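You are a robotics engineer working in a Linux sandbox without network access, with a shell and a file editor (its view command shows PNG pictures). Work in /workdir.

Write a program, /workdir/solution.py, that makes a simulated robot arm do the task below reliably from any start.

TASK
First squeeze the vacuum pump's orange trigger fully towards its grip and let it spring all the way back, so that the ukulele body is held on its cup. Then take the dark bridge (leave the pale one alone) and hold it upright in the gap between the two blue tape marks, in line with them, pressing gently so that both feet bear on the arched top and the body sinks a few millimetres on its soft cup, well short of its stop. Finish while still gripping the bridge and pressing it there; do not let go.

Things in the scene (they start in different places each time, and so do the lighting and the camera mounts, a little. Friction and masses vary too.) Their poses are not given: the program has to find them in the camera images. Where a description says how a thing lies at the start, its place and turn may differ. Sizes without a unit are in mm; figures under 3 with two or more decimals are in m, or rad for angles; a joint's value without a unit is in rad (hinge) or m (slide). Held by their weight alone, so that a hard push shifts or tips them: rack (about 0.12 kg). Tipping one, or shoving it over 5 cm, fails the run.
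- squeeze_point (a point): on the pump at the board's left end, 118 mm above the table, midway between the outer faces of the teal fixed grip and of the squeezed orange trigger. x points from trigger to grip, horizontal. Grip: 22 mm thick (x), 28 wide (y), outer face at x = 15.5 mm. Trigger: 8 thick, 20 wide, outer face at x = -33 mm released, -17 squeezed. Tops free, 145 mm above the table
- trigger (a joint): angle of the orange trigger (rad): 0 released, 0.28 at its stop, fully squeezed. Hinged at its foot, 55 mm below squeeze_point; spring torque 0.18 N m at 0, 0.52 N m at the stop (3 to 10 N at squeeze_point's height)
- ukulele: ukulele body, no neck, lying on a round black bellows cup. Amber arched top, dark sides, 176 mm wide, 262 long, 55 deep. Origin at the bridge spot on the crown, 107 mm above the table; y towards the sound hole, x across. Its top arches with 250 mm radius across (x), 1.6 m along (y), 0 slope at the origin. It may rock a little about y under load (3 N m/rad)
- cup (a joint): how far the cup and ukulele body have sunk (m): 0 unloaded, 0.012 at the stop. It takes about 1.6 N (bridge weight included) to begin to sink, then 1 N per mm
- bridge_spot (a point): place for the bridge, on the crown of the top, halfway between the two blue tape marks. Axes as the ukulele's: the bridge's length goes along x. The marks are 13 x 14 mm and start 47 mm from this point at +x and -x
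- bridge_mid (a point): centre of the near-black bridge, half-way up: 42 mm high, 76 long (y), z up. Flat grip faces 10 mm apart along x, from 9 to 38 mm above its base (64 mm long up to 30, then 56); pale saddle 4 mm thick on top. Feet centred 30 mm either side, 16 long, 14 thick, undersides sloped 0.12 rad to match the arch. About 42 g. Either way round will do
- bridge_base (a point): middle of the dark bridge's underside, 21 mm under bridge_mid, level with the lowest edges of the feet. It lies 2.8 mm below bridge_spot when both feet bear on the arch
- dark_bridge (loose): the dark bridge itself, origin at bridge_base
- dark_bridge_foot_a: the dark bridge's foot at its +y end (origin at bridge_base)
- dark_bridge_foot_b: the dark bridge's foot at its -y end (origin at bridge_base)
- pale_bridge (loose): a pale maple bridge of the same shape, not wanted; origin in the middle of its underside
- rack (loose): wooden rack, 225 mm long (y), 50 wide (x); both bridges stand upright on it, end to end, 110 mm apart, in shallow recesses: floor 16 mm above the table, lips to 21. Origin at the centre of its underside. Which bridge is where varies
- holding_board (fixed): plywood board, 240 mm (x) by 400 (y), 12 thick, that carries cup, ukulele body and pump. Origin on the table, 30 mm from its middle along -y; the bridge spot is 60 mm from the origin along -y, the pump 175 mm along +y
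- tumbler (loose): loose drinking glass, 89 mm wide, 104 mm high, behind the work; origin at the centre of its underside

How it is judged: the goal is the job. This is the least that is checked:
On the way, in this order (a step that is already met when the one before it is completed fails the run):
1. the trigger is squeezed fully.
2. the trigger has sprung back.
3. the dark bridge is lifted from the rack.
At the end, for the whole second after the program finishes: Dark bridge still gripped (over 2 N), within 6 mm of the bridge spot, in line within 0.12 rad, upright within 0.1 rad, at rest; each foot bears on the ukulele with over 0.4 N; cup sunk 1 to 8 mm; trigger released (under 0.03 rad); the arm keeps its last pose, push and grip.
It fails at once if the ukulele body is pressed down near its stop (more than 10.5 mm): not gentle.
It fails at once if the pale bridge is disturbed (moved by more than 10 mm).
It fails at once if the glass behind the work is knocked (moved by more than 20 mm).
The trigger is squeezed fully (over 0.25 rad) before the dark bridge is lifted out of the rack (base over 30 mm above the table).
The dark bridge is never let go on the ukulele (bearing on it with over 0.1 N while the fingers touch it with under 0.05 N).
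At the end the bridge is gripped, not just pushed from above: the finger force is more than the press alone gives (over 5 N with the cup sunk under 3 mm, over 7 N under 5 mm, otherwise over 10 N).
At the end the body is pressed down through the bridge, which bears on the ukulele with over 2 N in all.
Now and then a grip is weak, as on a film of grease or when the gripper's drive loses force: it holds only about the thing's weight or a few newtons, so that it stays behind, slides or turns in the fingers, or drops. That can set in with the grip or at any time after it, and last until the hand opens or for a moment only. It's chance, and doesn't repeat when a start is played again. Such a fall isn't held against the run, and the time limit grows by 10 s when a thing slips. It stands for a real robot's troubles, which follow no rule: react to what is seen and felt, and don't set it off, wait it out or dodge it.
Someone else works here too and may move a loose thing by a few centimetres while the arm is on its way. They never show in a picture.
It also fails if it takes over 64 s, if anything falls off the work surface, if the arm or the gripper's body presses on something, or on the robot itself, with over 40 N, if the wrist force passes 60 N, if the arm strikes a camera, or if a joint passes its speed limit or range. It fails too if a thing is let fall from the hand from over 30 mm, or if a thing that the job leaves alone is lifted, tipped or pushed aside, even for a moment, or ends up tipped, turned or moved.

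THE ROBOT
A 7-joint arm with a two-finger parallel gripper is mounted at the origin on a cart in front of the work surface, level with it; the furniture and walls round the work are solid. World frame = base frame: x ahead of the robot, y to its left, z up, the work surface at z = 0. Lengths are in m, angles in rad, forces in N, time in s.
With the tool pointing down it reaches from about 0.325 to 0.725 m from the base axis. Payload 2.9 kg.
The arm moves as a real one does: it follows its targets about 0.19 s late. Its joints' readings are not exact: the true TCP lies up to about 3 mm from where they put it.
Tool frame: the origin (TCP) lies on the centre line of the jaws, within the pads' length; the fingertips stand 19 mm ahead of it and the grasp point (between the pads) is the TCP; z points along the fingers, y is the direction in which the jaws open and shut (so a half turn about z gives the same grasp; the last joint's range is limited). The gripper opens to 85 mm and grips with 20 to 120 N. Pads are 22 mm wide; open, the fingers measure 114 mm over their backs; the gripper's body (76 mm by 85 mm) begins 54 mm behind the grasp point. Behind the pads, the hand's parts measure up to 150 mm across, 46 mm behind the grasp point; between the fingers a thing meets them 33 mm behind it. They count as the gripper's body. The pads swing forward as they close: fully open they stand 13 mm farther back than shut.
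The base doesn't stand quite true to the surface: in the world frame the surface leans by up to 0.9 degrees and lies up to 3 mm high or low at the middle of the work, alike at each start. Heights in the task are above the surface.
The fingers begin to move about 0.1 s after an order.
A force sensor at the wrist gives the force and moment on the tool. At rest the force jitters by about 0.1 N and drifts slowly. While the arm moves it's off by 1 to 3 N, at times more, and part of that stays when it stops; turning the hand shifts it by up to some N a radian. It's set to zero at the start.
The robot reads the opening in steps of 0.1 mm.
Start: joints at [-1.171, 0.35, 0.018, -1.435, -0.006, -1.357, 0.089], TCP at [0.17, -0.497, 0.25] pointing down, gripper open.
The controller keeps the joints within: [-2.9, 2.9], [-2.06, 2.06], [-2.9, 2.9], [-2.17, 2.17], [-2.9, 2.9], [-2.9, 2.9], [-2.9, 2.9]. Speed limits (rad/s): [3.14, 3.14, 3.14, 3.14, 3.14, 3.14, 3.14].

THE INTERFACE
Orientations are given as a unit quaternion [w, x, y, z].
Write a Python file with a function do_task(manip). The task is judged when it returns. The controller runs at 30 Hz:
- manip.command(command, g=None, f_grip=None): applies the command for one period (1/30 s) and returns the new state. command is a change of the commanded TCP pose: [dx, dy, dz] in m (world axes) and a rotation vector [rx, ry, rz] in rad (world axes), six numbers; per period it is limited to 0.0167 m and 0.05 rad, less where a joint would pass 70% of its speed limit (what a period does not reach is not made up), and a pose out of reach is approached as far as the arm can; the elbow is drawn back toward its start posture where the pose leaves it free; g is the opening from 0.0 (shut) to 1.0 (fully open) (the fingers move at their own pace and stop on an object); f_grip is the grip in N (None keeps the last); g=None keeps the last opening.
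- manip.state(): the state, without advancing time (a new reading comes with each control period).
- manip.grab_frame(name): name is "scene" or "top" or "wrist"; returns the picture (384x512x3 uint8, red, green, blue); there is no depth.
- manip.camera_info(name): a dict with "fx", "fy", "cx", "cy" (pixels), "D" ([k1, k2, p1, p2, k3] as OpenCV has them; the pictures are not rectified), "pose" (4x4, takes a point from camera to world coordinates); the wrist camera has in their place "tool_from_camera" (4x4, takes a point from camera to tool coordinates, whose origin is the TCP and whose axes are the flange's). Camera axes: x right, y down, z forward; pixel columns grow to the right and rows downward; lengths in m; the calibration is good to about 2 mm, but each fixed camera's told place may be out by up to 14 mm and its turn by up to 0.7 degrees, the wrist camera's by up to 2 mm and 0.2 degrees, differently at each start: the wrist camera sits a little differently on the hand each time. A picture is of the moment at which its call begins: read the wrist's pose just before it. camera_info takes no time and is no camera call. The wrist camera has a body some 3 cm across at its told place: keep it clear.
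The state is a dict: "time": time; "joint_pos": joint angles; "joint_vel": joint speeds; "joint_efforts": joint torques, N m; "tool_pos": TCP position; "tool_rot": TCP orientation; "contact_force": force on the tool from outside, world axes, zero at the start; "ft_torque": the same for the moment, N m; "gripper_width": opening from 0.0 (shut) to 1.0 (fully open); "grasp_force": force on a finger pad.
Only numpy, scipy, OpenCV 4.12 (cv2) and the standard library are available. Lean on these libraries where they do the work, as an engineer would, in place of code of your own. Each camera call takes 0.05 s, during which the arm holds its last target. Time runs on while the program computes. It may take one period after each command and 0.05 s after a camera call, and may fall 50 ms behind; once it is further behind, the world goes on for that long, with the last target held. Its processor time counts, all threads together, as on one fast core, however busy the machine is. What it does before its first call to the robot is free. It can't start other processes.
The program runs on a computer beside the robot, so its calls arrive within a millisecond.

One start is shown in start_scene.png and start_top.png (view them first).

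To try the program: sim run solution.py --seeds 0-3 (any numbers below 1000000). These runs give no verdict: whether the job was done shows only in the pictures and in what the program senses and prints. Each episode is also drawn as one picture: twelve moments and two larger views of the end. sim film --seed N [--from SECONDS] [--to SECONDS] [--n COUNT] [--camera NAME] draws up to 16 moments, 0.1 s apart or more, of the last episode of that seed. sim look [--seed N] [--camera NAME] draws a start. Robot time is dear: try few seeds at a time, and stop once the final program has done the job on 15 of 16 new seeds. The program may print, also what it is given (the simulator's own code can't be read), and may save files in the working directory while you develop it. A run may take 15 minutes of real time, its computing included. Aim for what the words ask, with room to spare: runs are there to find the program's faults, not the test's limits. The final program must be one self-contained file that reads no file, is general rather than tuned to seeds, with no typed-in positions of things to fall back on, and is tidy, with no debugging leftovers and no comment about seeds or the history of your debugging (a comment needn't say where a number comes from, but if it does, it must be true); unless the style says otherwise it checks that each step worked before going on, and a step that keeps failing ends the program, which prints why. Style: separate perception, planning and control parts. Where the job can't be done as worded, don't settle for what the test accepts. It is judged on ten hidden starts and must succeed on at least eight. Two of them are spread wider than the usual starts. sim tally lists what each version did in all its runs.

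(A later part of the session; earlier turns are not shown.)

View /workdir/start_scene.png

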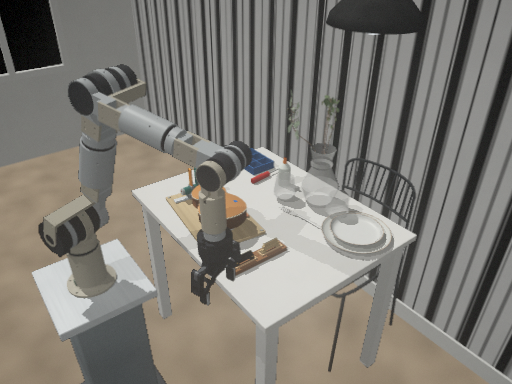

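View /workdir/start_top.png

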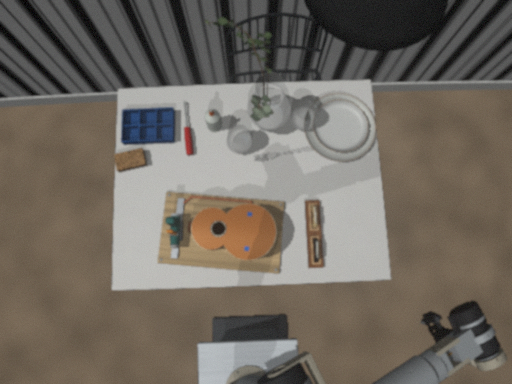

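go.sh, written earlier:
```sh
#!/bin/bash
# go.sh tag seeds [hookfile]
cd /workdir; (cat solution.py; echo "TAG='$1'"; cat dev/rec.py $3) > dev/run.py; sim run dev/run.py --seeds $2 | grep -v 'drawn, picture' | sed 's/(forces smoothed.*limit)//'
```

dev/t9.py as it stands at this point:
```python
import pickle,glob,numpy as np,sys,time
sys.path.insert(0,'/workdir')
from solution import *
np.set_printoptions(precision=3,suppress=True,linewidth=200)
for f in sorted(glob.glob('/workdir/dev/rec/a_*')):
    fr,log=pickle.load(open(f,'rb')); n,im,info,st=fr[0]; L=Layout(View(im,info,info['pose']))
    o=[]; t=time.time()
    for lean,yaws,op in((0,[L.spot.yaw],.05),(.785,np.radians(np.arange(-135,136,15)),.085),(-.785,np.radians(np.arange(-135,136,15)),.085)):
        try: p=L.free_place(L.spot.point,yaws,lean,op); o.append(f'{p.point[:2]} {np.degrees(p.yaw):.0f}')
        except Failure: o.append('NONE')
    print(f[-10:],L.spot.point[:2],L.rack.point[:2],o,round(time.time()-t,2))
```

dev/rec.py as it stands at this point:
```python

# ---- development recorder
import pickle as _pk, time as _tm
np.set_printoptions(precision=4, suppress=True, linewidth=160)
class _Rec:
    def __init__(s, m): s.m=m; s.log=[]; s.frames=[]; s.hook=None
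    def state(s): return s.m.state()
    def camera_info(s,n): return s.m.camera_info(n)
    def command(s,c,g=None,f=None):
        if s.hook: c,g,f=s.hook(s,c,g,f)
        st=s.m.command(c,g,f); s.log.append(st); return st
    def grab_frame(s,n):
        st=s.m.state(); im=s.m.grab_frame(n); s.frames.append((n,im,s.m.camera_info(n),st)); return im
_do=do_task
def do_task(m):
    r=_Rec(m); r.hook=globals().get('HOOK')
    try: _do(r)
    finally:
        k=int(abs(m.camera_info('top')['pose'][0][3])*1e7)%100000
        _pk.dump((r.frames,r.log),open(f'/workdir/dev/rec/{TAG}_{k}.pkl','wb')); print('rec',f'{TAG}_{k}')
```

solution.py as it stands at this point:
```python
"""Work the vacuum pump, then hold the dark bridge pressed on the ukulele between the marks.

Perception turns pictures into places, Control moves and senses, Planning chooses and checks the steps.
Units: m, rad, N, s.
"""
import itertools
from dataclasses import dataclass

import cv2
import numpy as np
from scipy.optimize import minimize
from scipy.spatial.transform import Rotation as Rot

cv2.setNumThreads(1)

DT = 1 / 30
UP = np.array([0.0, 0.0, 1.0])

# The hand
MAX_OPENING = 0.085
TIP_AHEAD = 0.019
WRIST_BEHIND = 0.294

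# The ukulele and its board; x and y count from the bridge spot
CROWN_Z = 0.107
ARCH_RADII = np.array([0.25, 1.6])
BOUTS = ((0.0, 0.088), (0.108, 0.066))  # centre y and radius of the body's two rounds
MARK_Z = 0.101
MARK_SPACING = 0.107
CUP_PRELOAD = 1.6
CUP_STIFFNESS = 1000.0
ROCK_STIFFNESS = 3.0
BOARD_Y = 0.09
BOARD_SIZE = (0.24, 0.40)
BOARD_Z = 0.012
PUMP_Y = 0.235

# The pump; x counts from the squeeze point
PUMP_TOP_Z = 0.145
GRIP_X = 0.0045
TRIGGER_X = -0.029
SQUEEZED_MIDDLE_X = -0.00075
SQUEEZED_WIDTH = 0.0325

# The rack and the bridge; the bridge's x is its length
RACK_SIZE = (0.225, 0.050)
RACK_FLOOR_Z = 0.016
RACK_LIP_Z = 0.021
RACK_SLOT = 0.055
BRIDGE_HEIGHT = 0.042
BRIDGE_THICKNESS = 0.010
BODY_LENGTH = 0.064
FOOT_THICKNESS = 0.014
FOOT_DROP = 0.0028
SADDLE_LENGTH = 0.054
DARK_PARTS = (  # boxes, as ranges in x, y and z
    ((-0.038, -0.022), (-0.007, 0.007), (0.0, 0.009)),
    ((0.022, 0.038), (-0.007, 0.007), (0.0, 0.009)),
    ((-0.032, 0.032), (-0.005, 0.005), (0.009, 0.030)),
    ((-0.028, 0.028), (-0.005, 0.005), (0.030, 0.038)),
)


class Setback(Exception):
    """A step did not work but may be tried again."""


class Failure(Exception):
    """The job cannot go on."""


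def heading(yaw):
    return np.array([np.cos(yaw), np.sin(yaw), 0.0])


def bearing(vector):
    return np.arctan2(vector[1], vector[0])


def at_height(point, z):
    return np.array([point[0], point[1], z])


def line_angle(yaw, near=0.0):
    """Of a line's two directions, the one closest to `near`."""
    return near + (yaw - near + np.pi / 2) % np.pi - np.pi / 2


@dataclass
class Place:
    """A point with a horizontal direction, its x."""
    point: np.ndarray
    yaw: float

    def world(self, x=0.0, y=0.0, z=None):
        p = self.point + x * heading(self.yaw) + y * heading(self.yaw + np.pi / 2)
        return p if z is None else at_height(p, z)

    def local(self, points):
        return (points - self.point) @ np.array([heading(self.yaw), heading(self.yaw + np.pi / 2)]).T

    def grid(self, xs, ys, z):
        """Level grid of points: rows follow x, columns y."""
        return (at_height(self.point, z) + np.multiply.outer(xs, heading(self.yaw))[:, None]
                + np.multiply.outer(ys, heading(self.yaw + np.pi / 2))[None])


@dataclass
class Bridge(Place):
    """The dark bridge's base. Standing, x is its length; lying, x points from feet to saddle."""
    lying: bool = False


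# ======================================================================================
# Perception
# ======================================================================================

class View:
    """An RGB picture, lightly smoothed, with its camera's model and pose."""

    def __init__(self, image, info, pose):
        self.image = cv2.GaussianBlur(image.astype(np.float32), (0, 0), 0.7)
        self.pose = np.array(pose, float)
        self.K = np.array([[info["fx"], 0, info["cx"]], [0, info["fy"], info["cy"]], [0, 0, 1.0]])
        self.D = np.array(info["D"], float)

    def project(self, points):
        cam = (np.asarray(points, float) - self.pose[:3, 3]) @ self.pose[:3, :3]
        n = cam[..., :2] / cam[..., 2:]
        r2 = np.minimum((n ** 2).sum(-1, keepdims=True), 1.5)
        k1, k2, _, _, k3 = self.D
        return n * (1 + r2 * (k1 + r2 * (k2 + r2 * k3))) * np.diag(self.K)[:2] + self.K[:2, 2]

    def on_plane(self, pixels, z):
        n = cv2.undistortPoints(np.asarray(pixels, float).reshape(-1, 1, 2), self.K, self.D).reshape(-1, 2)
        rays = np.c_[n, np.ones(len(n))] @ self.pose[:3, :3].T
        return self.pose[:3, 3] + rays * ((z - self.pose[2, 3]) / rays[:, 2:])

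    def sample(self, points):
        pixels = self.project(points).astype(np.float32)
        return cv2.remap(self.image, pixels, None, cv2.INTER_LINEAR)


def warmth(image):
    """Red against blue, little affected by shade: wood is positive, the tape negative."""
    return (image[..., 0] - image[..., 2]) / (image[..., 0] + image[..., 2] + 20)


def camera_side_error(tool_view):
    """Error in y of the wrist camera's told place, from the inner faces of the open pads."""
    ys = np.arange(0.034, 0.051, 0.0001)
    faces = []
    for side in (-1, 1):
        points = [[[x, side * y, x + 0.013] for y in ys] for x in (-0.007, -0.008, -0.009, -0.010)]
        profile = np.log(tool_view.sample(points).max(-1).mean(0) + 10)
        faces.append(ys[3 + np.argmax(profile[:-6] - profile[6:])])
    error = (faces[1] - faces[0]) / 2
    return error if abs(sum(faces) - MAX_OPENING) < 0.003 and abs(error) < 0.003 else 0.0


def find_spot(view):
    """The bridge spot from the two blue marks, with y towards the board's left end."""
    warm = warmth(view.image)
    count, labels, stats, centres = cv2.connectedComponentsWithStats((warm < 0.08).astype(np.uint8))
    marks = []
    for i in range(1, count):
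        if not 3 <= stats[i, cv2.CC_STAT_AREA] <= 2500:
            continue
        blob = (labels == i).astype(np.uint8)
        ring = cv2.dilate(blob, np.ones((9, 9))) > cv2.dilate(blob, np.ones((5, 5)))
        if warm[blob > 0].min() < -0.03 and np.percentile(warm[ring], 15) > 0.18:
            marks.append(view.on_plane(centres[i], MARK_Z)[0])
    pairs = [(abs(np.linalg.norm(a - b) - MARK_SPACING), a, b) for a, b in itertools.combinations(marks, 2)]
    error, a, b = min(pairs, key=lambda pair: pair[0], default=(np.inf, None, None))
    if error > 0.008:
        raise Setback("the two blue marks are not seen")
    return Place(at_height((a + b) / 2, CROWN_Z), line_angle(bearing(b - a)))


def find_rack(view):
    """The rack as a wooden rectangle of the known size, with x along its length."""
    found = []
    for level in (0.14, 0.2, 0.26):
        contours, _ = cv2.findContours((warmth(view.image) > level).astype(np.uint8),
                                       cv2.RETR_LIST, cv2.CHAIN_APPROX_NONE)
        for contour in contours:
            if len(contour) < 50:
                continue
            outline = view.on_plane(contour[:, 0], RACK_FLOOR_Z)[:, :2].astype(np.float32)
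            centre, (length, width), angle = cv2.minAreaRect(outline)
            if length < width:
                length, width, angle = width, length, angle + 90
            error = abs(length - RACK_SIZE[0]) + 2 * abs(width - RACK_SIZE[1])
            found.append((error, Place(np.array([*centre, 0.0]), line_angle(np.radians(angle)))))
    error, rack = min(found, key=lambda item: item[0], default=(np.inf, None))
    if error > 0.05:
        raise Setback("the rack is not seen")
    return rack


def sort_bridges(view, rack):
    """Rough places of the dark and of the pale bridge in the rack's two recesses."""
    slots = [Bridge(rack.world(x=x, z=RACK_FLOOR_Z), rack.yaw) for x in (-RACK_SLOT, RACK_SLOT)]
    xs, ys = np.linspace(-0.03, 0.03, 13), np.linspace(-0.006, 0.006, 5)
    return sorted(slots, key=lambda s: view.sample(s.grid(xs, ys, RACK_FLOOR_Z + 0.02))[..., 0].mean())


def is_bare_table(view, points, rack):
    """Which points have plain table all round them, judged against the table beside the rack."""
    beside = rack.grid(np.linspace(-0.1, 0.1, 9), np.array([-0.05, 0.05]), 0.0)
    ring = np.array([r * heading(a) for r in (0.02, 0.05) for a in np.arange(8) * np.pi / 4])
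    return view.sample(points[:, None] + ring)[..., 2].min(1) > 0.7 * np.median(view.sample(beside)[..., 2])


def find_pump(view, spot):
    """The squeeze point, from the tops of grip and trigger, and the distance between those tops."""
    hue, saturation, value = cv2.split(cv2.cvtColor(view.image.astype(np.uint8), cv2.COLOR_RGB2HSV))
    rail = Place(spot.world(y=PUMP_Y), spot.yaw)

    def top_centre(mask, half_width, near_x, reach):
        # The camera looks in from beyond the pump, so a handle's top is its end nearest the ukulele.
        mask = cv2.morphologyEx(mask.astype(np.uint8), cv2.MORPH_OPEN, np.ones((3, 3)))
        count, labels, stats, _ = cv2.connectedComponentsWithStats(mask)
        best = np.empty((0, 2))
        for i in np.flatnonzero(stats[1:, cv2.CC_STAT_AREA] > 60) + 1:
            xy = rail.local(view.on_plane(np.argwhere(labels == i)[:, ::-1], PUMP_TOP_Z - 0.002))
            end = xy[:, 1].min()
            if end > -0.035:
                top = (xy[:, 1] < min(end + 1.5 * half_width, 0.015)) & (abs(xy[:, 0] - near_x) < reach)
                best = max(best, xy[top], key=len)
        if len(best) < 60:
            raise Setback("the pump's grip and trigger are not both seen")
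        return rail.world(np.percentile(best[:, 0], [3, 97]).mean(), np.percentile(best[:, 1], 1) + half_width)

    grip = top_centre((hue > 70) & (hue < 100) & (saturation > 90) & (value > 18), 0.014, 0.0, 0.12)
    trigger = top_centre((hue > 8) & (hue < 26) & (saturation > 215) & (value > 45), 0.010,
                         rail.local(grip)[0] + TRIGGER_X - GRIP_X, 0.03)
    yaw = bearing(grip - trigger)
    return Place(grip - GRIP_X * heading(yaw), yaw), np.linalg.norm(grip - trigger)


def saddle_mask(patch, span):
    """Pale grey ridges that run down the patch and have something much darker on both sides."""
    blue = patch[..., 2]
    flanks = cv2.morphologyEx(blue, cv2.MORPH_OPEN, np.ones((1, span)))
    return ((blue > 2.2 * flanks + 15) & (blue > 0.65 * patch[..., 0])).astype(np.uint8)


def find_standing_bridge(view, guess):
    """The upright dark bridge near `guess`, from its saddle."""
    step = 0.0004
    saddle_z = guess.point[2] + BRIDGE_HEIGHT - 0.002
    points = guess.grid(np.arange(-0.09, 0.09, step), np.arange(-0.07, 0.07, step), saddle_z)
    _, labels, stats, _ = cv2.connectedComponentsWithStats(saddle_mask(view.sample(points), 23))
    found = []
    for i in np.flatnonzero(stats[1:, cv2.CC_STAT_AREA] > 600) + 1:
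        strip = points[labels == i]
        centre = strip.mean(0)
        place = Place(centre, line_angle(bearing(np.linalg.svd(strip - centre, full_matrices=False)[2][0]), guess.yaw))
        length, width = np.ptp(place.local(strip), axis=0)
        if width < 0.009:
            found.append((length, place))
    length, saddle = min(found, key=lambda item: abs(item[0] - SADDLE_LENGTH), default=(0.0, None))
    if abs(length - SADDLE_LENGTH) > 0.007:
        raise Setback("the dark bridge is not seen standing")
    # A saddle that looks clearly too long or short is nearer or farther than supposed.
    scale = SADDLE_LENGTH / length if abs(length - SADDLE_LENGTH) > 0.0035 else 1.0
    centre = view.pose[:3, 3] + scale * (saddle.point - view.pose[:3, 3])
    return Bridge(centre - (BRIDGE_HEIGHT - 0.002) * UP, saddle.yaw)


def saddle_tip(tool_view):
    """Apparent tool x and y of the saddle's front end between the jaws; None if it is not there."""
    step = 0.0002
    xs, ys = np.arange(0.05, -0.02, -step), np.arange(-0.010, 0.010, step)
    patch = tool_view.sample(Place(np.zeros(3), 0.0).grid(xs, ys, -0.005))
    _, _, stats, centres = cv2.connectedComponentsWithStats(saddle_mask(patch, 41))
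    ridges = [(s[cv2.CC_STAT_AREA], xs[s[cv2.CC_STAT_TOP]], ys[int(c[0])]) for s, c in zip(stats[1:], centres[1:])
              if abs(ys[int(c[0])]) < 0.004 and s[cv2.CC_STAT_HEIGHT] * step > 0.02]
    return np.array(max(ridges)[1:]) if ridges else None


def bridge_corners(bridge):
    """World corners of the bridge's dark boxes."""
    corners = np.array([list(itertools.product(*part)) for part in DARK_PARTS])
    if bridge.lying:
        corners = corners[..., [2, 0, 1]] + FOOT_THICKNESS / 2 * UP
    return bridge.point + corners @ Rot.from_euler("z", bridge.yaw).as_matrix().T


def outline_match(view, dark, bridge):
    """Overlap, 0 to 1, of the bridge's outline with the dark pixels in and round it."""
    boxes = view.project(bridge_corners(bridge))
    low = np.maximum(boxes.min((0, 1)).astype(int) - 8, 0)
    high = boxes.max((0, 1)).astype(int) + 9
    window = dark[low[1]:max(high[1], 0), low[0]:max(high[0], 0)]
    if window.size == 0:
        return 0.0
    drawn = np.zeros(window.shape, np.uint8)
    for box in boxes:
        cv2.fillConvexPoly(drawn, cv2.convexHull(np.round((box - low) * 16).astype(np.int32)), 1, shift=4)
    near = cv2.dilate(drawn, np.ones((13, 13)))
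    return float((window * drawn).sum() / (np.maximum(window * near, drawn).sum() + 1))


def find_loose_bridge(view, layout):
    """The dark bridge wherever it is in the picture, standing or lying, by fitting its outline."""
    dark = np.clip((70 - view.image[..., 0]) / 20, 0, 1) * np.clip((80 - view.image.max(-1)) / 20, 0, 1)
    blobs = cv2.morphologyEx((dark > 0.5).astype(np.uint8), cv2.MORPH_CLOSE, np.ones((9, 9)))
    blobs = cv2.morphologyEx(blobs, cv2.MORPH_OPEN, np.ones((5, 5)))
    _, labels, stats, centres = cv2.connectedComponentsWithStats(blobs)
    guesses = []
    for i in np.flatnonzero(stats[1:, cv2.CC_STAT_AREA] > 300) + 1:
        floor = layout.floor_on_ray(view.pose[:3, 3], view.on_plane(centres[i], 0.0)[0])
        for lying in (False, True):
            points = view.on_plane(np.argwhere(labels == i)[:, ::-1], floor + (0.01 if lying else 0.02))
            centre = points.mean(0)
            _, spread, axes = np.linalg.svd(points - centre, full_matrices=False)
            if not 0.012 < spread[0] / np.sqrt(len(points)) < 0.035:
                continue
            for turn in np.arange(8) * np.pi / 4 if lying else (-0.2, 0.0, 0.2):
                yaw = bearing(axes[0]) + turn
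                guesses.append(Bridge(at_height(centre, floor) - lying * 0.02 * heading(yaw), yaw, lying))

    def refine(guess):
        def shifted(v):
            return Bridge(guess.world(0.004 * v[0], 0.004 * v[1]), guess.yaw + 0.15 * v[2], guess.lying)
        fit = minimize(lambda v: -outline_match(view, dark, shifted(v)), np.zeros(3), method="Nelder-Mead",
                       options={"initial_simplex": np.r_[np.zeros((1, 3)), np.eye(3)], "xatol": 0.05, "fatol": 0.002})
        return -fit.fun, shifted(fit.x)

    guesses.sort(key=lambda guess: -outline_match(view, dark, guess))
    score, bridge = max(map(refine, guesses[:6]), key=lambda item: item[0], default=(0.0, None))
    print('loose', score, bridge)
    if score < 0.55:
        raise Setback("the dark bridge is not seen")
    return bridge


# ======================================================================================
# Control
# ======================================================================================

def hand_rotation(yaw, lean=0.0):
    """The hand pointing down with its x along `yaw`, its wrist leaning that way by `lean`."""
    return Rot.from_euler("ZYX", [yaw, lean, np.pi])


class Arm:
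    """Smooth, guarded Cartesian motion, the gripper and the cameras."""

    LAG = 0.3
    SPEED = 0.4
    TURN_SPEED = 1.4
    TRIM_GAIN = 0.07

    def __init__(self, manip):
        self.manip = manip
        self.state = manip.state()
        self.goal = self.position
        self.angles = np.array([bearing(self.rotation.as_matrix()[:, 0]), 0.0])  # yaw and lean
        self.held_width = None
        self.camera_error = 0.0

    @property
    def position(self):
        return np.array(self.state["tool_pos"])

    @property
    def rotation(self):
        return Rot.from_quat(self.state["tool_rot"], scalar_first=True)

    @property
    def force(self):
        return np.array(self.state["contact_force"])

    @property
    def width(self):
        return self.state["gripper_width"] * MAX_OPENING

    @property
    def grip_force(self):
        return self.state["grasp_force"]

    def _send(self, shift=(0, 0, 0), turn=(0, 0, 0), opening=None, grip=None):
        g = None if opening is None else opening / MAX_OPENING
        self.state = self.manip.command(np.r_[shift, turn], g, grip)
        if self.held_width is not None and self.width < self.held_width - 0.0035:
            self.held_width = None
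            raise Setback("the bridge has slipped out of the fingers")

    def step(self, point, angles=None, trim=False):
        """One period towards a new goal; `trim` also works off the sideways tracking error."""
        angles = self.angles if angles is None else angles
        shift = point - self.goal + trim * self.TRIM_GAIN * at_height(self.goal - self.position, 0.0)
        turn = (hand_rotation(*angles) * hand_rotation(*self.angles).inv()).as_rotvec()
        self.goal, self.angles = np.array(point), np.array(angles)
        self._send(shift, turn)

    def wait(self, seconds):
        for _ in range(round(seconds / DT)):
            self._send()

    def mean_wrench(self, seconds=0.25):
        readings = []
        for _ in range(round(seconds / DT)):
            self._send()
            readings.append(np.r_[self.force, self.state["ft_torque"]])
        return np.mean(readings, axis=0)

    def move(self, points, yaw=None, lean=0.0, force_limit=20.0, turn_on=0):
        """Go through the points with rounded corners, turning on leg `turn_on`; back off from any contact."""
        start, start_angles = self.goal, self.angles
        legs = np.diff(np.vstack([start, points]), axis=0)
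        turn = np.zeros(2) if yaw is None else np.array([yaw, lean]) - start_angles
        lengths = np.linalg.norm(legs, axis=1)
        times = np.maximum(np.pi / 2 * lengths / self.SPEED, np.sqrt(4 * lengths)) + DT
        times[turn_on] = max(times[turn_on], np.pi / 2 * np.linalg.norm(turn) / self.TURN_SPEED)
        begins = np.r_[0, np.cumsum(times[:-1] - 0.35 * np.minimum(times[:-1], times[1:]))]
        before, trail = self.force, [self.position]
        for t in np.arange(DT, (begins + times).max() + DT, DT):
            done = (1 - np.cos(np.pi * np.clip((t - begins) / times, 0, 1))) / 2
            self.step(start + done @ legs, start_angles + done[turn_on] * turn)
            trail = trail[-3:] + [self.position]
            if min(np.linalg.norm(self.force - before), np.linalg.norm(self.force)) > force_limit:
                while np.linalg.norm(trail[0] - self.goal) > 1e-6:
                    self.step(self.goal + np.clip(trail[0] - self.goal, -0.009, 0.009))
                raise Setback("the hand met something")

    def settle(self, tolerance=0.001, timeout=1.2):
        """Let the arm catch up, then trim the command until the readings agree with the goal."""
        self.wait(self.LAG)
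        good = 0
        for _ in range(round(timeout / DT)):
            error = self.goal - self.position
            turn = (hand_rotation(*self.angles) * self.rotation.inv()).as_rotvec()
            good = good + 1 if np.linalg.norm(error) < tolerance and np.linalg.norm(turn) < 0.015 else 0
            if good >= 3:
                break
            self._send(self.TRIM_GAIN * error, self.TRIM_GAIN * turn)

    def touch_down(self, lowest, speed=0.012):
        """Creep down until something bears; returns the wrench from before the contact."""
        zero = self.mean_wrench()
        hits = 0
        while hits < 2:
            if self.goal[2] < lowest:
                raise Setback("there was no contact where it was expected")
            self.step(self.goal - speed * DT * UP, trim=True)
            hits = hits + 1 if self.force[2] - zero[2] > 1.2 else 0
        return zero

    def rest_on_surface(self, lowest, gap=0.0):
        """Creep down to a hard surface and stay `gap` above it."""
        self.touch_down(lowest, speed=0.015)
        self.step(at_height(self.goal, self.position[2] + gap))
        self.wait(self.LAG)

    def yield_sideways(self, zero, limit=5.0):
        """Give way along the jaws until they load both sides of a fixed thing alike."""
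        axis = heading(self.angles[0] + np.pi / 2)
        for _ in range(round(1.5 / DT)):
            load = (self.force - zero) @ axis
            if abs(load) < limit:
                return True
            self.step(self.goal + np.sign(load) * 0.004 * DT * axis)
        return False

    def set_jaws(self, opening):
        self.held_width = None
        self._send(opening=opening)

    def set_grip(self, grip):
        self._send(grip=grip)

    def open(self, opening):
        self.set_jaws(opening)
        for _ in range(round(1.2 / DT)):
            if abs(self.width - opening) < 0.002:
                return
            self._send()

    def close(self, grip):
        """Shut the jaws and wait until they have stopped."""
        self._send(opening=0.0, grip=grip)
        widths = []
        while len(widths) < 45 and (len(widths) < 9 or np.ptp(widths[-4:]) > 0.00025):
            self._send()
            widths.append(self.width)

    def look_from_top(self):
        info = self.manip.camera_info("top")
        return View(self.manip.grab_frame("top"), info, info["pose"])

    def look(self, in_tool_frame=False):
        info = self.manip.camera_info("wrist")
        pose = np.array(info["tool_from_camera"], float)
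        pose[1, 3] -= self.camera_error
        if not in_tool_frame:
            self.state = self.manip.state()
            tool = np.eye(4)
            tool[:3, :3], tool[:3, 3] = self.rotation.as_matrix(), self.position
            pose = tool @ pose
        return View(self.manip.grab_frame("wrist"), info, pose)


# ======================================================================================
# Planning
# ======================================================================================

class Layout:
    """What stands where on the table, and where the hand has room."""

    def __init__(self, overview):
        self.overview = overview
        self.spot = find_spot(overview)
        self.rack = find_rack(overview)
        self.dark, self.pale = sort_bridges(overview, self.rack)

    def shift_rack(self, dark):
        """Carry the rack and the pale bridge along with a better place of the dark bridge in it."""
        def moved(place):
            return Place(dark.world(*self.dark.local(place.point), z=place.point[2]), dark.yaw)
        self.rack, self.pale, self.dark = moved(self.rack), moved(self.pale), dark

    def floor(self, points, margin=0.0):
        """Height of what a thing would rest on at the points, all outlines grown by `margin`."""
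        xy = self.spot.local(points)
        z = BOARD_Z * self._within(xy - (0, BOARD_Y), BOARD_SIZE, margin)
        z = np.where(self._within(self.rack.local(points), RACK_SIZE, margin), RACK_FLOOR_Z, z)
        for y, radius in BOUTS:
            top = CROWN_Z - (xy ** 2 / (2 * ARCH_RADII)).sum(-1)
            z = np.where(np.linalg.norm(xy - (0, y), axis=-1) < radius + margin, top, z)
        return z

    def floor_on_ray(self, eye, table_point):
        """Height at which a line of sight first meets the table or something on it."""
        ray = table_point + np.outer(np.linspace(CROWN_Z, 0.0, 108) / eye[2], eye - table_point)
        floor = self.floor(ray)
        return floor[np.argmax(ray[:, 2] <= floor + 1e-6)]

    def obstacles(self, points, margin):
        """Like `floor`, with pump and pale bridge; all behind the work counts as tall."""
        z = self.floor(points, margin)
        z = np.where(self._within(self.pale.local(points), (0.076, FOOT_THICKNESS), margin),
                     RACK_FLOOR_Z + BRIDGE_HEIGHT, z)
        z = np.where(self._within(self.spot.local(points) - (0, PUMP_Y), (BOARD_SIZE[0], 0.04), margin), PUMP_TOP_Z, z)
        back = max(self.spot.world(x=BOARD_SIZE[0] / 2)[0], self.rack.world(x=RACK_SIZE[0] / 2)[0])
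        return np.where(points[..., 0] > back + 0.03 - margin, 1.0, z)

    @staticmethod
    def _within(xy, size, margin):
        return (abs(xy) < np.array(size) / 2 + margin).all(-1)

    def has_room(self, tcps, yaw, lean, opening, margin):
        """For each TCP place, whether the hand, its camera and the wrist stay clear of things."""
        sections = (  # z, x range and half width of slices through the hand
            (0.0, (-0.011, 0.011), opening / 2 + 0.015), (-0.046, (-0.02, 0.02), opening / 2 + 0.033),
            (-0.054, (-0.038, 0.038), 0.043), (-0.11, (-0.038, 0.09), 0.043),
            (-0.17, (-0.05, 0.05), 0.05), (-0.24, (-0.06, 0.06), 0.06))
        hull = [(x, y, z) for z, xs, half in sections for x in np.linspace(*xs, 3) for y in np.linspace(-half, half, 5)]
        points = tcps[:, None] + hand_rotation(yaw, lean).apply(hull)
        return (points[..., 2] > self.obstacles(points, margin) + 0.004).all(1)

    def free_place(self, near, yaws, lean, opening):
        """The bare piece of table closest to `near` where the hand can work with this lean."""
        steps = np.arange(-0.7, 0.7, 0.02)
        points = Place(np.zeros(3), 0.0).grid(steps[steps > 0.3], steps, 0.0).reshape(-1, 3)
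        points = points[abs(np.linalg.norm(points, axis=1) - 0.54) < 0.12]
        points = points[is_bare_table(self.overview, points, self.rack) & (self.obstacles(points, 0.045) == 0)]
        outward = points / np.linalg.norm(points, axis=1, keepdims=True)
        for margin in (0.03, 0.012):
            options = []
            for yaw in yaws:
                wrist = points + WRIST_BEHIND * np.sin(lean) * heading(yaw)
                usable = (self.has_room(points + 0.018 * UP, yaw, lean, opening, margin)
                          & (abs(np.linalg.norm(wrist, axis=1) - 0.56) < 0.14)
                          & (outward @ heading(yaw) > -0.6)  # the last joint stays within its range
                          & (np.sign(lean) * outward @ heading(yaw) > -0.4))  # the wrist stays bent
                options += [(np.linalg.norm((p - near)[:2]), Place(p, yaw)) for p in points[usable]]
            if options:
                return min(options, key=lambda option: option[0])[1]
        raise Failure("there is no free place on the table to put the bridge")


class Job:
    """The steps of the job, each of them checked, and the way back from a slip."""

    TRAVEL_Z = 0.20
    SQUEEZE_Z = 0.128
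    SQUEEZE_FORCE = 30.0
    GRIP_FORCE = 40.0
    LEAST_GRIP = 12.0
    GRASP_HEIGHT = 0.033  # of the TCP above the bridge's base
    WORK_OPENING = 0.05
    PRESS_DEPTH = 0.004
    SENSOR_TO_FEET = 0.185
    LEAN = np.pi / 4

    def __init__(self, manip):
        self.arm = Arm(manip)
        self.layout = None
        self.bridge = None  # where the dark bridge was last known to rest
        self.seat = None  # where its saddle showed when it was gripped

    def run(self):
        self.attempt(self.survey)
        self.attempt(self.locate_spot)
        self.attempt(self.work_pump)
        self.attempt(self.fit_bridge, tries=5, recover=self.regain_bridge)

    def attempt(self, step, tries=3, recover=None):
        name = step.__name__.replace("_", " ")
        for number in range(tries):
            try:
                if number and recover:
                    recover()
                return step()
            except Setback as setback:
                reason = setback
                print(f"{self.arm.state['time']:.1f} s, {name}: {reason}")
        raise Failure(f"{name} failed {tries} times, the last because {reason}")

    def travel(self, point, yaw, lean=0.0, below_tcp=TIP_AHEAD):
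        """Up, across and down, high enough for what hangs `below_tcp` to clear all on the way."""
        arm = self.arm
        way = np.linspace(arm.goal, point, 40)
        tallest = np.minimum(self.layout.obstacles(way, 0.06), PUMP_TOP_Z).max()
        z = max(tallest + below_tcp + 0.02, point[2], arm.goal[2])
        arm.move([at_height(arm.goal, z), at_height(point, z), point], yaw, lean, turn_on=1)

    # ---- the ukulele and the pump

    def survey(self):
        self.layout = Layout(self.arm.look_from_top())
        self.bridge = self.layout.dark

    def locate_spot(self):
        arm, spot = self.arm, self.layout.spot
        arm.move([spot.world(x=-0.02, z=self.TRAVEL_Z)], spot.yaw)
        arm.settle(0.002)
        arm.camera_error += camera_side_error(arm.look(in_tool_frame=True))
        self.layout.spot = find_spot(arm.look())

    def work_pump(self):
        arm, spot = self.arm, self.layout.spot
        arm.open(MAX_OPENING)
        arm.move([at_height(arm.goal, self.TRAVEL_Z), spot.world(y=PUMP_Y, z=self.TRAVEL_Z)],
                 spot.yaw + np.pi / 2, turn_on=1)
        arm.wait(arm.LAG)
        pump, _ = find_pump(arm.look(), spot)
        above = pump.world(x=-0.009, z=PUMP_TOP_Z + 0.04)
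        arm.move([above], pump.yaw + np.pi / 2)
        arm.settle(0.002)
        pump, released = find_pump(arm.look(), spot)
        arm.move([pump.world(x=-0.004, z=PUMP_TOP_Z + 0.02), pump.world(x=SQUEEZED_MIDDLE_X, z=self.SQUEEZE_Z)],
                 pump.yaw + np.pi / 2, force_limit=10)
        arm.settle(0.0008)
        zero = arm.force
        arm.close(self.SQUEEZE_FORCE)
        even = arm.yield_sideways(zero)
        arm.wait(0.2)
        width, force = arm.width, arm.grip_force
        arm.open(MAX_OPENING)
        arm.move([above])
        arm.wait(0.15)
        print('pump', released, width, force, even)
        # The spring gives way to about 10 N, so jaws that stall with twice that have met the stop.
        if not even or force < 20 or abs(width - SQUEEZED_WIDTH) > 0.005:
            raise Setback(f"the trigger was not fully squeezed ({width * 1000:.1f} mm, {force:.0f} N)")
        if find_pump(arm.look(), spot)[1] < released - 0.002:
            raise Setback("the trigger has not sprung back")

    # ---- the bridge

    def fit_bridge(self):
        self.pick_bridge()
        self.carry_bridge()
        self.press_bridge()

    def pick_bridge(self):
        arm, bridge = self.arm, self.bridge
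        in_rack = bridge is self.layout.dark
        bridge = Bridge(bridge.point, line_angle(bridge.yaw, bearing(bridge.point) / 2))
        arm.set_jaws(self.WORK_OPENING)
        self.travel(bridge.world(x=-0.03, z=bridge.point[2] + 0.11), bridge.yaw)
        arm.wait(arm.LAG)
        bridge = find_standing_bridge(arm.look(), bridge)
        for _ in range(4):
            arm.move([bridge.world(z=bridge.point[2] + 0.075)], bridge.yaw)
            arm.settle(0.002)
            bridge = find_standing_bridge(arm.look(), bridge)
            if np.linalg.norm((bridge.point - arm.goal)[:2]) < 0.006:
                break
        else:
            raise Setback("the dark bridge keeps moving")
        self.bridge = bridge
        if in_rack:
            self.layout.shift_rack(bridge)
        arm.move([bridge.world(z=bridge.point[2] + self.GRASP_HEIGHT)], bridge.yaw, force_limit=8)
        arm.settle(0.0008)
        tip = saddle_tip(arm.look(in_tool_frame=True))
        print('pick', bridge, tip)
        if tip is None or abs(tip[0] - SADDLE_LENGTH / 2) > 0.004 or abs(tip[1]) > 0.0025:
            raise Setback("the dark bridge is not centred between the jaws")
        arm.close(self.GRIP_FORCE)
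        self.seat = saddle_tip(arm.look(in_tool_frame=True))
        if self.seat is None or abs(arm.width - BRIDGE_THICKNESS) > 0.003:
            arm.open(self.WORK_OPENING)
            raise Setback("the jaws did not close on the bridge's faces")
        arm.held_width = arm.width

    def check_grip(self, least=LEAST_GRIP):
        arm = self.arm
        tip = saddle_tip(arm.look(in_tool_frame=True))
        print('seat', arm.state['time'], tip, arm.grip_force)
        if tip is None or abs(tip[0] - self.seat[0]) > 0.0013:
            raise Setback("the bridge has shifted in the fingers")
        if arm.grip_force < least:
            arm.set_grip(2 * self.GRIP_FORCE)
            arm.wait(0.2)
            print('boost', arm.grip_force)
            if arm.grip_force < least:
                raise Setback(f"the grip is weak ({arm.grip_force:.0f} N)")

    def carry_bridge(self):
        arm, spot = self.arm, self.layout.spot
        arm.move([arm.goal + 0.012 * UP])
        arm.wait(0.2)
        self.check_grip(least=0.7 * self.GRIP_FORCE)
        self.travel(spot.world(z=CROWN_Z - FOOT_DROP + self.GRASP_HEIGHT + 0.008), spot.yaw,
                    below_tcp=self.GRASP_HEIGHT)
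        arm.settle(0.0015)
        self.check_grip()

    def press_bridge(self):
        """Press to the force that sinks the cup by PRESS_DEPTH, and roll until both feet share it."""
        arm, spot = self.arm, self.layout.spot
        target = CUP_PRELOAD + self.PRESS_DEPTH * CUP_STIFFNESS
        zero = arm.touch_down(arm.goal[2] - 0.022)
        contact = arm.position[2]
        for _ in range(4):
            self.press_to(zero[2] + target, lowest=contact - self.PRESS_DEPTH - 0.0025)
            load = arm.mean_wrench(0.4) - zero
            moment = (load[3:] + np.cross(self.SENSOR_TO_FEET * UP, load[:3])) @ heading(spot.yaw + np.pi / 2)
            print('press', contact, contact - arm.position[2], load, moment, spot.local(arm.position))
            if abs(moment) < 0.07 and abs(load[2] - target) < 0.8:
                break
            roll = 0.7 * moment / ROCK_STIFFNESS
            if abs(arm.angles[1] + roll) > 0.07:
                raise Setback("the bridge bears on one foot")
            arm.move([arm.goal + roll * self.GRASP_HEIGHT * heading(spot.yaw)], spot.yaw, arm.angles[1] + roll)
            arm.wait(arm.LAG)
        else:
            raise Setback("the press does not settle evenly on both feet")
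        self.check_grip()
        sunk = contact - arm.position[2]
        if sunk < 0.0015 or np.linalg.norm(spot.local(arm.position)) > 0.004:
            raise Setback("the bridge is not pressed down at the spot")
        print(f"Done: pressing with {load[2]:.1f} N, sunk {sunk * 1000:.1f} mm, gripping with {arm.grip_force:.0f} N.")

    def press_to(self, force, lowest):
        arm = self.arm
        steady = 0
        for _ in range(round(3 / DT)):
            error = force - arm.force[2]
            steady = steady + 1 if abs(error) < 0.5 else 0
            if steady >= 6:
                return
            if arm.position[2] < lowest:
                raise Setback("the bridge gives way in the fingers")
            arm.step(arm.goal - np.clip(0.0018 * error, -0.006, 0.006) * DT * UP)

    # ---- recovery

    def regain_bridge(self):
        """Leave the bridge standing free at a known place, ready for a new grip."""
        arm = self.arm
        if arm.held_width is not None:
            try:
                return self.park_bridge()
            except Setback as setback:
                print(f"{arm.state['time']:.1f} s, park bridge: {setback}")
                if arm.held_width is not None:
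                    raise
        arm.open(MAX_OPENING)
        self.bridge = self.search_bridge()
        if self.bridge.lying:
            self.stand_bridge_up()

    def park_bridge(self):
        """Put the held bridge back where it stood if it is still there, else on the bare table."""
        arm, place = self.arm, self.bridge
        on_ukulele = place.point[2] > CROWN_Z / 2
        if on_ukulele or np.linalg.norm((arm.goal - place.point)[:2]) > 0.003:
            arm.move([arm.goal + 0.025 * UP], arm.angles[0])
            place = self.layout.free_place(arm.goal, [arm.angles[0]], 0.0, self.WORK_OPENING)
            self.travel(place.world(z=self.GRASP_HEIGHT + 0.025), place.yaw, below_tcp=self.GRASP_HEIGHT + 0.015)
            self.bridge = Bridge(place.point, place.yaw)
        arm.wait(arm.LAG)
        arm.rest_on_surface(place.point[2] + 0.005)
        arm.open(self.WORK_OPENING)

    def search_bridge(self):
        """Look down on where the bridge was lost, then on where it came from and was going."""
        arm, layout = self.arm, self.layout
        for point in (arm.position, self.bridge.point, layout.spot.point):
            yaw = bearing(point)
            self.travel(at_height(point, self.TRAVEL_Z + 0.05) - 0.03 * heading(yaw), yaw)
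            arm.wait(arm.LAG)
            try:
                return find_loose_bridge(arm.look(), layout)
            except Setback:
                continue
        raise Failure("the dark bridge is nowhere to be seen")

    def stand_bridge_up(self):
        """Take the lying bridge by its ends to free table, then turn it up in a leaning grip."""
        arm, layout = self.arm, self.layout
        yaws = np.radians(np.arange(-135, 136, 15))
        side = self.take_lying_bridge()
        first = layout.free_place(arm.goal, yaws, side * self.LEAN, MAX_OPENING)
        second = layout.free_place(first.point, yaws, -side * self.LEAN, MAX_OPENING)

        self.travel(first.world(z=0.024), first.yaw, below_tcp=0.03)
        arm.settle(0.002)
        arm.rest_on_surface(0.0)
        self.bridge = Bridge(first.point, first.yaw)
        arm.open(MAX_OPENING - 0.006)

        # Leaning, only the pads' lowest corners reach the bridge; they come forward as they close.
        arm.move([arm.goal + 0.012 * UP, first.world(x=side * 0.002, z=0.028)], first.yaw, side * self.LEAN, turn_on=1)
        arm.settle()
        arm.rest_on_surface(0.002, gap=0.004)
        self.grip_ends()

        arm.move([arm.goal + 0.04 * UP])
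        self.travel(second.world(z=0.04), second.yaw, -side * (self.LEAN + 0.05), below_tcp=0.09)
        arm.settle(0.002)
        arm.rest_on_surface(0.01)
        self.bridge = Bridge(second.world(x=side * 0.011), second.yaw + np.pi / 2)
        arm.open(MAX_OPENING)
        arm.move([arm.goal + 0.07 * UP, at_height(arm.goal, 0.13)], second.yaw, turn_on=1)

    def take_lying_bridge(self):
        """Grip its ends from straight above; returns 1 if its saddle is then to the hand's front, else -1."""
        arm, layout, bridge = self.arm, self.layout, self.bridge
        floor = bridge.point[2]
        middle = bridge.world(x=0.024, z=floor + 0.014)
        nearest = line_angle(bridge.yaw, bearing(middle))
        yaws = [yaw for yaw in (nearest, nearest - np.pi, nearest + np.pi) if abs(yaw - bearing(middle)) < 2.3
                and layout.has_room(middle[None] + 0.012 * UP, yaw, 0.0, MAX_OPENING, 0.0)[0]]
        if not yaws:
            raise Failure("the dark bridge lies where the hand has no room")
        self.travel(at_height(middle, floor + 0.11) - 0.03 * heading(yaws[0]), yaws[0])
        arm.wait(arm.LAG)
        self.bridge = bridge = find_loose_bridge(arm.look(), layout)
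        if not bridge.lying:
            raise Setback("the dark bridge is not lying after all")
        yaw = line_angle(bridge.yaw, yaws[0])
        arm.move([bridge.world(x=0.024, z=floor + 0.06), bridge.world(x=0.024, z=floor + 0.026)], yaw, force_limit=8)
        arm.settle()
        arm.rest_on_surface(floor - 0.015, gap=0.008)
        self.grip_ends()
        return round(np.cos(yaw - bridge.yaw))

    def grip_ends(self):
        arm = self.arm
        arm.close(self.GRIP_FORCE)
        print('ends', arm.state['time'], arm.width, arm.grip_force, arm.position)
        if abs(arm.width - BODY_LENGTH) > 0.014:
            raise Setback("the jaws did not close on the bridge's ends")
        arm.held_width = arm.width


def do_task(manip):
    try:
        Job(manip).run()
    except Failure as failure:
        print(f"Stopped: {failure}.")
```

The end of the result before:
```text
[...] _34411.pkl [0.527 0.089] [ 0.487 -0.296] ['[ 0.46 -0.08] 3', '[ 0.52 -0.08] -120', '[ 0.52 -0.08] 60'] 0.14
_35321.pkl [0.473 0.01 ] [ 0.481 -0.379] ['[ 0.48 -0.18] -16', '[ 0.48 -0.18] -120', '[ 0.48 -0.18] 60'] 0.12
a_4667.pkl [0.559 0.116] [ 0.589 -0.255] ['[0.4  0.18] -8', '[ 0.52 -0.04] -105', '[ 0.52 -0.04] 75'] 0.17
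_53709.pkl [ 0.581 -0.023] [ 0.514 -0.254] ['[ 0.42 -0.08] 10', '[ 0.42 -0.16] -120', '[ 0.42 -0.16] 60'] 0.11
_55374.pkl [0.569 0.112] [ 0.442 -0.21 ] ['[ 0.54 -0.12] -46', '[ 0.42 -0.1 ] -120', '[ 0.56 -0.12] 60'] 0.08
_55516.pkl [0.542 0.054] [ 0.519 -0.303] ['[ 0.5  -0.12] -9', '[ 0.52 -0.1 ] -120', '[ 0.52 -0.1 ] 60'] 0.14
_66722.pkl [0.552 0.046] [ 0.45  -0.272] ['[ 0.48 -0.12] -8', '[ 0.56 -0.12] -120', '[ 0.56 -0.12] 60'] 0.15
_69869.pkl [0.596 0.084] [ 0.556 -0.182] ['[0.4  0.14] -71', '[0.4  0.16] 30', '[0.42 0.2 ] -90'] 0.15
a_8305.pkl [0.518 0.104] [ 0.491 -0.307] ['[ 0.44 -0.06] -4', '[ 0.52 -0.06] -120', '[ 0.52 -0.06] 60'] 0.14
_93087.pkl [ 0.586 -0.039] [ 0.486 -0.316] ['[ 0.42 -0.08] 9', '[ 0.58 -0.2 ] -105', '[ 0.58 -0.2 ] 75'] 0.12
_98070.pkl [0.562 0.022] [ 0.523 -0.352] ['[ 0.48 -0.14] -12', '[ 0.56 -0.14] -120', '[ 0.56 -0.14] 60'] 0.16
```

```bash
cd /workdir; python3 - <<'E'
s=open('solution.py').read()
old=s[s.index("        if warm[blob > 0].min() < -0.03"):s.index("    pairs = [")]
s=s.replace(old,'''        outline = view.on_plane(np.argwhere(blob)[:, ::-1], MARK_Z)
        if (np.ptp(outline, axis=0).max() < 0.026 and warm[blob > 0].min() < -0.03
                and np.percentile(warm[ring], 15) > 0.18):
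            marks.append(outline.mean(0))
''').replace("count, labels, stats, centres = cv2.connectedComponentsWithStats((warm < 0.08)","count, labels, stats, _ = cv2.connectedComponentsWithStats((warm < 0.08)")
open('solution.py','w').write(s)
E
cat > dev/t10.py <<'E'
import pickle,glob,numpy as np,sys,time
sys.path.insert(0,'/workdir')
from solution import *
np.set_printoptions(precision=3,suppress=True,linewidth=200)
def wv(fr):
    n,im,info,st=fr
    if n=='top': return View(im,info,info['pose'])
    T=np.eye(4);T[:3,:3]=Rot.from_quat(st['tool_rot'],scalar_first=True).as_matrix();T[:3,3]=st['tool_pos']; return View(im,info,T@info['tool_from_camera'])
if __name__=='__main__':
  for f in sorted(glob.glob('/workdir/dev/rec/a_*')):
    fr,log=pickle.load(open(f,'rb'))
    for k in (0,2):
        v=wv(fr[k]); warm=warmth(v.image); n,lab,st,_=cv2.connectedComponentsWithStats((warm<.08).astype('u1')); o=[]
        for i in range(1,n):
            if not 3<=st[i,4]<=2500: continue
            b=(lab==i).astype('u1'); ring=cv2.dilate(b,np.ones((9,9)))>cv2.dilate(b,np.ones((5,5)))
            if np.percentile(warm[ring],15)>.18 and warm[b>0].min()<-.03: o.append('%d sz%.0f min%.2f ring%.2f'%(st[i,4],np.ptp(v.on_plane(np.argwhere(b)[:,::-1],.101),axis=0).max()*1e3,warm[b>0].min(),np.percentile(warm[ring],15)))
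        s=find_spot(v); print(f[-9:-4],k,s.point[:2],round(s.yaw,3),o)
E
python3 dev/t10.py; python3 dev/t9.py
```

```text
_1442 0 [0.527 0.032] -0.265 ['20 sz13 min-0.37 ring0.39', '150 sz41 min-0.04 ring0.31', '24 sz15 min-0.36 ring0.29']
_1442 2 [0.537 0.028] -0.235 ['669 sz16 min-0.80 ring0.55', '443 sz15 min-0.66 ring0.53']
34411 0 [0.527 0.089] 0.05 ['21 sz13 min-0.37 ring0.39', '26 sz16 min-0.38 ring0.30']
34411 2 [0.525 0.098] 0.064 ['668 sz14 min-0.91 ring0.49', '431 sz15 min-0.83 ring0.53']
35321 0 [0.473 0.01 ] -0.274 ['22 sz13 min-0.40 ring0.41', '99 sz37 min-0.07 ring0.31', '22 sz12 min-0.42 ring0.39']
35321 2 [0.487 0.01 ] -0.268 ['666 sz17 min-0.91 ring0.58', '453 sz16 min-0.90 ring0.62', '351 sz42 min-0.18 ring0.19']
_4667 0 [0.559 0.116] -0.139 ['20 sz13 min-0.31 ring0.35', '26 sz16 min-0.32 ring0.32']
_4667 2 [0.545 0.105] -0.13 ['665 sz15 min-0.62 ring0.44', '526 sz28 min-0.05 ring0.25', '419 sz15 min-0.71 ring0.58']
53709 0 [ 0.581 -0.023] 0.17 ['19 sz14 min-0.35 ring0.41', '24 sz14 min-0.36 ring0.26']
53709 2 [ 0.578 -0.015] 0.186 ['191 sz30 min-0.04 ring0.25', '124 sz7 min-0.04 ring0.24', '651 sz15 min-0.92 ring0.50', '417 sz16 min-0.87 ring0.65']
55374 0 [0.553 0.062] 0.221 ['20 sz13 min-0.37 ring0.42', '93 sz34 min-0.03 ring0.29', '22 sz13 min-0.36 ring0.32']
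55374 2 [0.554 0.046] 0.227 ['637 sz16 min-0.58 ring0.48', '600 sz32 min-0.05 ring0.26', '423 sz16 min-0.53 ring0.55']
55516 0 [0.542 0.054] -0.149 ['20 sz13 min-0.38 ring0.41', '155 sz41 min-0.06 ring0.33', '25 sz15 min-0.39 ring0.32']
55516 2 [0.538 0.054] -0.15 ['649 sz15 min-0.92 ring0.51', '30 sz9 min-0.05 ring0.27', '420 sz15 min-0.91 ring0.62']
66722 0 [0.552 0.046] -0.135 ['19 sz13 min-0.36 ring0.39', '23 sz16 min-0.34 ring0.27']
66722 2 [0.554 0.046] -0.118 ['37 sz11 min-0.03 ring0.26', '642 sz15 min-0.92 ring0.49', '40 sz11 min-0.03 ring0.24', '416 sz15 min-0.92 ring0.66']
69869 0 [0.561 0.044] -0.202 ['19 sz13 min-0.36 ring0.39', '134 sz39 min-0.03 ring0.34', '23 sz16 min-0.35 ring0.32']
69869 2 [0.56  0.035] -0.181 ['71 sz6 min-0.03 ring0.23', '682 sz16 min-0.90 ring0.44', '314 sz24 min-0.07 ring0.25', '430 sz16 min-0.92 ring0.61']
_8305 0 [0.518 0.104] -0.064 ['19 sz13 min-0.27 ring0.31', '21 sz16 min-0.28 ring0.29']
_8305 2 [0.518 0.106] -0.06 ['667 sz15 min-0.87 ring0.41', '416 sz14 min-0.86 ring0.61']
93087 0 [ 0.586 -0.039] 0.158 ['18 sz13 min-0.34 ring0.35', '22 sz16 min-0.34 ring0.33']
93087 2 [ 0.571 -0.045] 0.181 ['653 sz16 min-0.44 ring0.38', '389 sz15 min-0.51 ring0.52']
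98070 0 [0.562 0.022] -0.209 ['21 sz14 min-0.29 ring0.36', '23 sz14 min-0.30 ring0.33']
98070 2 [0.561 0.019] -0.196 ['656 sz16 min-0.90 ring0.57', '420 sz15 min-0.90 ring0.64']
a_1442.pkl [0.527 0.032] [ 0.506 -0.183] ['[0.38 0.18] -15', '[0.38 0.22] 120', '[0.38 0.22] -60'] 0.13
_34411.pkl [0.527 0.089] [ 0.487 -0.296] ['[ 0.46 -0.08] 3', '[ 0.52 -0.08] -120', '[ 0.52 -0.08] 60'] 0.14
_35321.pkl [0.473 0.01 ] [ 0.481 -0.379] ['[ 0.48 -0.18] -16', '[ 0.48 -0.18] -120', '[ 0.48 -0.18] 60'] 0.12
a_4667.pkl [0.559 0.116] [ 0.589 -0.255] ['[0.4  0.18] -8', '[ 0.52 -0.04] -105', '[ 0.52 -0.04] 75'] 0.17
_53709.pkl [ 0.581 -0.023] [ 0.514 -0.254] ['[ 0.42 -0.08] 10', '[ 0.42 -0.16] -120', '[ 0.42 -0.16] 60'] 0.11
_55374.pkl [0.553 0.062] [ 0.442 -0.21 ] ['[ 0.56 -0.12] 13', '[ 0.42 -0.1 ] -120', '[ 0.56 -0.1 ] 90'] 0.09
_55516.pkl [0.542 0.054] [ 0.519 -0.303] ['[ 0.5  -0.12] -9', '[ 0.52 -0.1 ] -120', '[ 0.52 -0.1 ] 60'] 0.15
_66722.pkl [0.552 0.046] [ 0.45  -0.272] ['[ 0.48 -0.12] -8', '[ 0.56 -0.12] -120', '[ 0.56 -0.12] 60'] 0.14
_69869.pkl [0.561 0.044] [ 0.556 -0.182] ['[0.4  0.14] -12', '[0.4 0.2] 120', '[0.4 0.2] -60'] 0.15
a_8305.pkl [0.518 0.104] [ 0.491 -0.307] ['[ 0.44 -0.06] -4', '[ 0.52 -0.06] -120', '[ 0.52 -0.06] 60'] 0.15
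_93087.pkl [ 0.586 -0.039] [ 0.486 -0.316] ['[ 0.42 -0.08] 9', '[ 0.58 -0.2 ] -105', '[ 0.58 -0.2 ] 75'] 0.12
_98070.pkl [0.562 0.022] [ 0.523 -0.352] ['[ 0.48 -0.14] -12', '[ 0.56 -0.14] -120', '[ 0.56 -0.14] 60'] 0.16
```

```bash
cd /workdir; sed -i 's/warm\[blob > 0\].min() < -0.03/warm[blob > 0].min() < -0.15/' solution.py
python3 - <<'E'
s=open('/workdir/dev/rec.py').read()
s=s.replace("st=s.m.command(c,g,f); s.log.append(st); return st","st=s.m.command(c,g,f); s.log.append(st); return s.post(st)\n    def post(s,st): return dict(st,grasp_force=6.0) if getattr(s,'fake',0) else st").replace("def state(s): return s.m.state()","def state(s): return s.post(s.m.state())")
open('/workdir/dev/rec.py','w').write(s)
E
cat > dev/h_drop.py <<'E'
def HOOK(s,c,g,f):
    if not s.log: s.n=0; s.p0=None; return c,g,f
    st=s.log[-1]; held=8<st['gripper_width']*85<11 and st['grasp_force']>20
    if held and s.p0 is None: s.p0=st['tool_pos']
    if s.n==0 and held and np.linalg.norm((st['tool_pos']-s.p0)[:2])>DIST: s.n=1; print('INJECT drop',st['time'],st['tool_pos'])
    if 0<s.n<=7: g=0.2 if s.n<7 else 0.0; s.n+=1
    return c,g,f
E
(cat dev/h_drop.py; echo DIST=0.02) > dev/h.py; dev/go.sh d 3-3 dev/h.py;  dev/go.sh d 7-7 dev/h.py
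```

```text
seed 3: ran (57.56 s, 0.44 s of it while the program computed)
  peaks : {'wrist_N': 11.11, 'joint_speed': 0.71}
  printed:
    pump 0.030638159812538847 0.030854800936768147 30.480384025722742 True
    pick Bridge(point=array([ 0.4303, -0.2769,  0.016 ]), yaw=np.float64(-0.05452393198918015), lying=False) [ 0.027  -0.0008]
    seat 16.8833 [ 0.0268 -0.0002] 44.250171833555214
    INJECT drop 17.7667 [ 0.4369 -0.2568  0.1582]
    18.2 s, fit bridge: the bridge has slipped out of the fingers
    loose 0.5033667683601379 Bridge(point=array([ 0.5219, -0.0016,  0.1045]), yaw=np.float64(-3.1460806409801765), lying=False)
    loose 0.8177648782730103 Bridge(point=array([ 0.4795, -0.1728,  0.    ]), yaw=np.float64(1.7280001280135036), lying=True)
    loose 0.8635410666465759 Bridge(point=array([ 0.4808, -0.1741,  0.    ]), yaw=np.float64(1.6747362488150048), lying=True)
    ends 27.2833 0.07315573770491804 46.376126066897996 [ 0.4771 -0.15    0.0115]
    ends 36.6833 0.061834016393442624 44.8269130080007 [ 0.4818 -0.1656  0.0147]
    pick Bridge(point=array([ 0.4863, -0.155 , -0.    ]), yaw=np.float64(-0.525604887939048), lying=False) [ 0.0262 -0.0002]
    seat 50.2333 [ 0.0274 -0.0002] 44.59418181795627
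    seat 53.4833 [ 0.0274 -0.0002] 44.50702021247707
    press 0.132181348629012 0.004040976772706262 [-0.4276  0.9477  6.0787  0.158   0.0321 -0.0073] -0.04576410724634424 [-0.0008  0.0003]
    seat 56.1333 [ 0.0274 -0.0002] 45.25398575467989
    Done: pressing with 6.1 N, sunk 4.0 mm, gripping with 45 N.
    rec d_34411
1 run
seed 7: ran (58.68 s, 0.28 s of it while the program computed)
  peaks : {'wrist_N': 12.21, 'joint_speed': 0.71}
  printed:
    pump 0.031176665129006225 0.03147687353629977 29.65858123730868 True
    pick Bridge(point=array([ 0.4579, -0.2946,  0.016 ]), yaw=np.float64(-0.11594316533929416), lying=False) [ 0.0272 -0.0004]
    seat 17.1417 [ 0.0272 -0.0002] 44.58190769946668
    INJECT drop 18.025 [ 0.4654 -0.273   0.1602]
    18.4 s, fit bridge: the bridge has slipped out of the fingers
    loose 0.8327667713165283 Bridge(point=array([ 0.4914, -0.1871,  0.    ]), yaw=np.float64(7.701066677250256), lying=True)
    loose 0.8792670965194702 Bridge(point=array([ 0.4896, -0.1871,  0.    ]), yaw=np.float64(7.692852382884309), lying=True)
    ends 27.2083 0.07315573770491804 46.41563951969147 [ 0.4924 -0.1631  0.0123]
    ends 37.0917 0.06954771662763466 44.20192672871053 [ 0.5019 -0.1655  0.0134]
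    pick Bridge(point=array([ 0.5045, -0.1557, -0.    ]), yaw=np.float64(-0.4993724488873872), lying=False) [ 0.026  -0.0004]
    seat 51.7583 [ 0.0256 -0.0002] 44.58366894163191
    seat 54.9083 [ 0.0256 -0.0002] 44.54819336941
    press 0.13423449641292268 0.003824310237046158 [-0.7375  0.5109  5.8315  0.0529  0.1113  0.0004] -0.031047108047234484 [-0.0008 -0.0003]
    seat 57.325 [ 0.0256 -0.0002] 45.27838933747262
    Done: pressing with 5.8 N, sunk 3.8 mm, gripping with 45 N.
    rec d_55516
1 run
```

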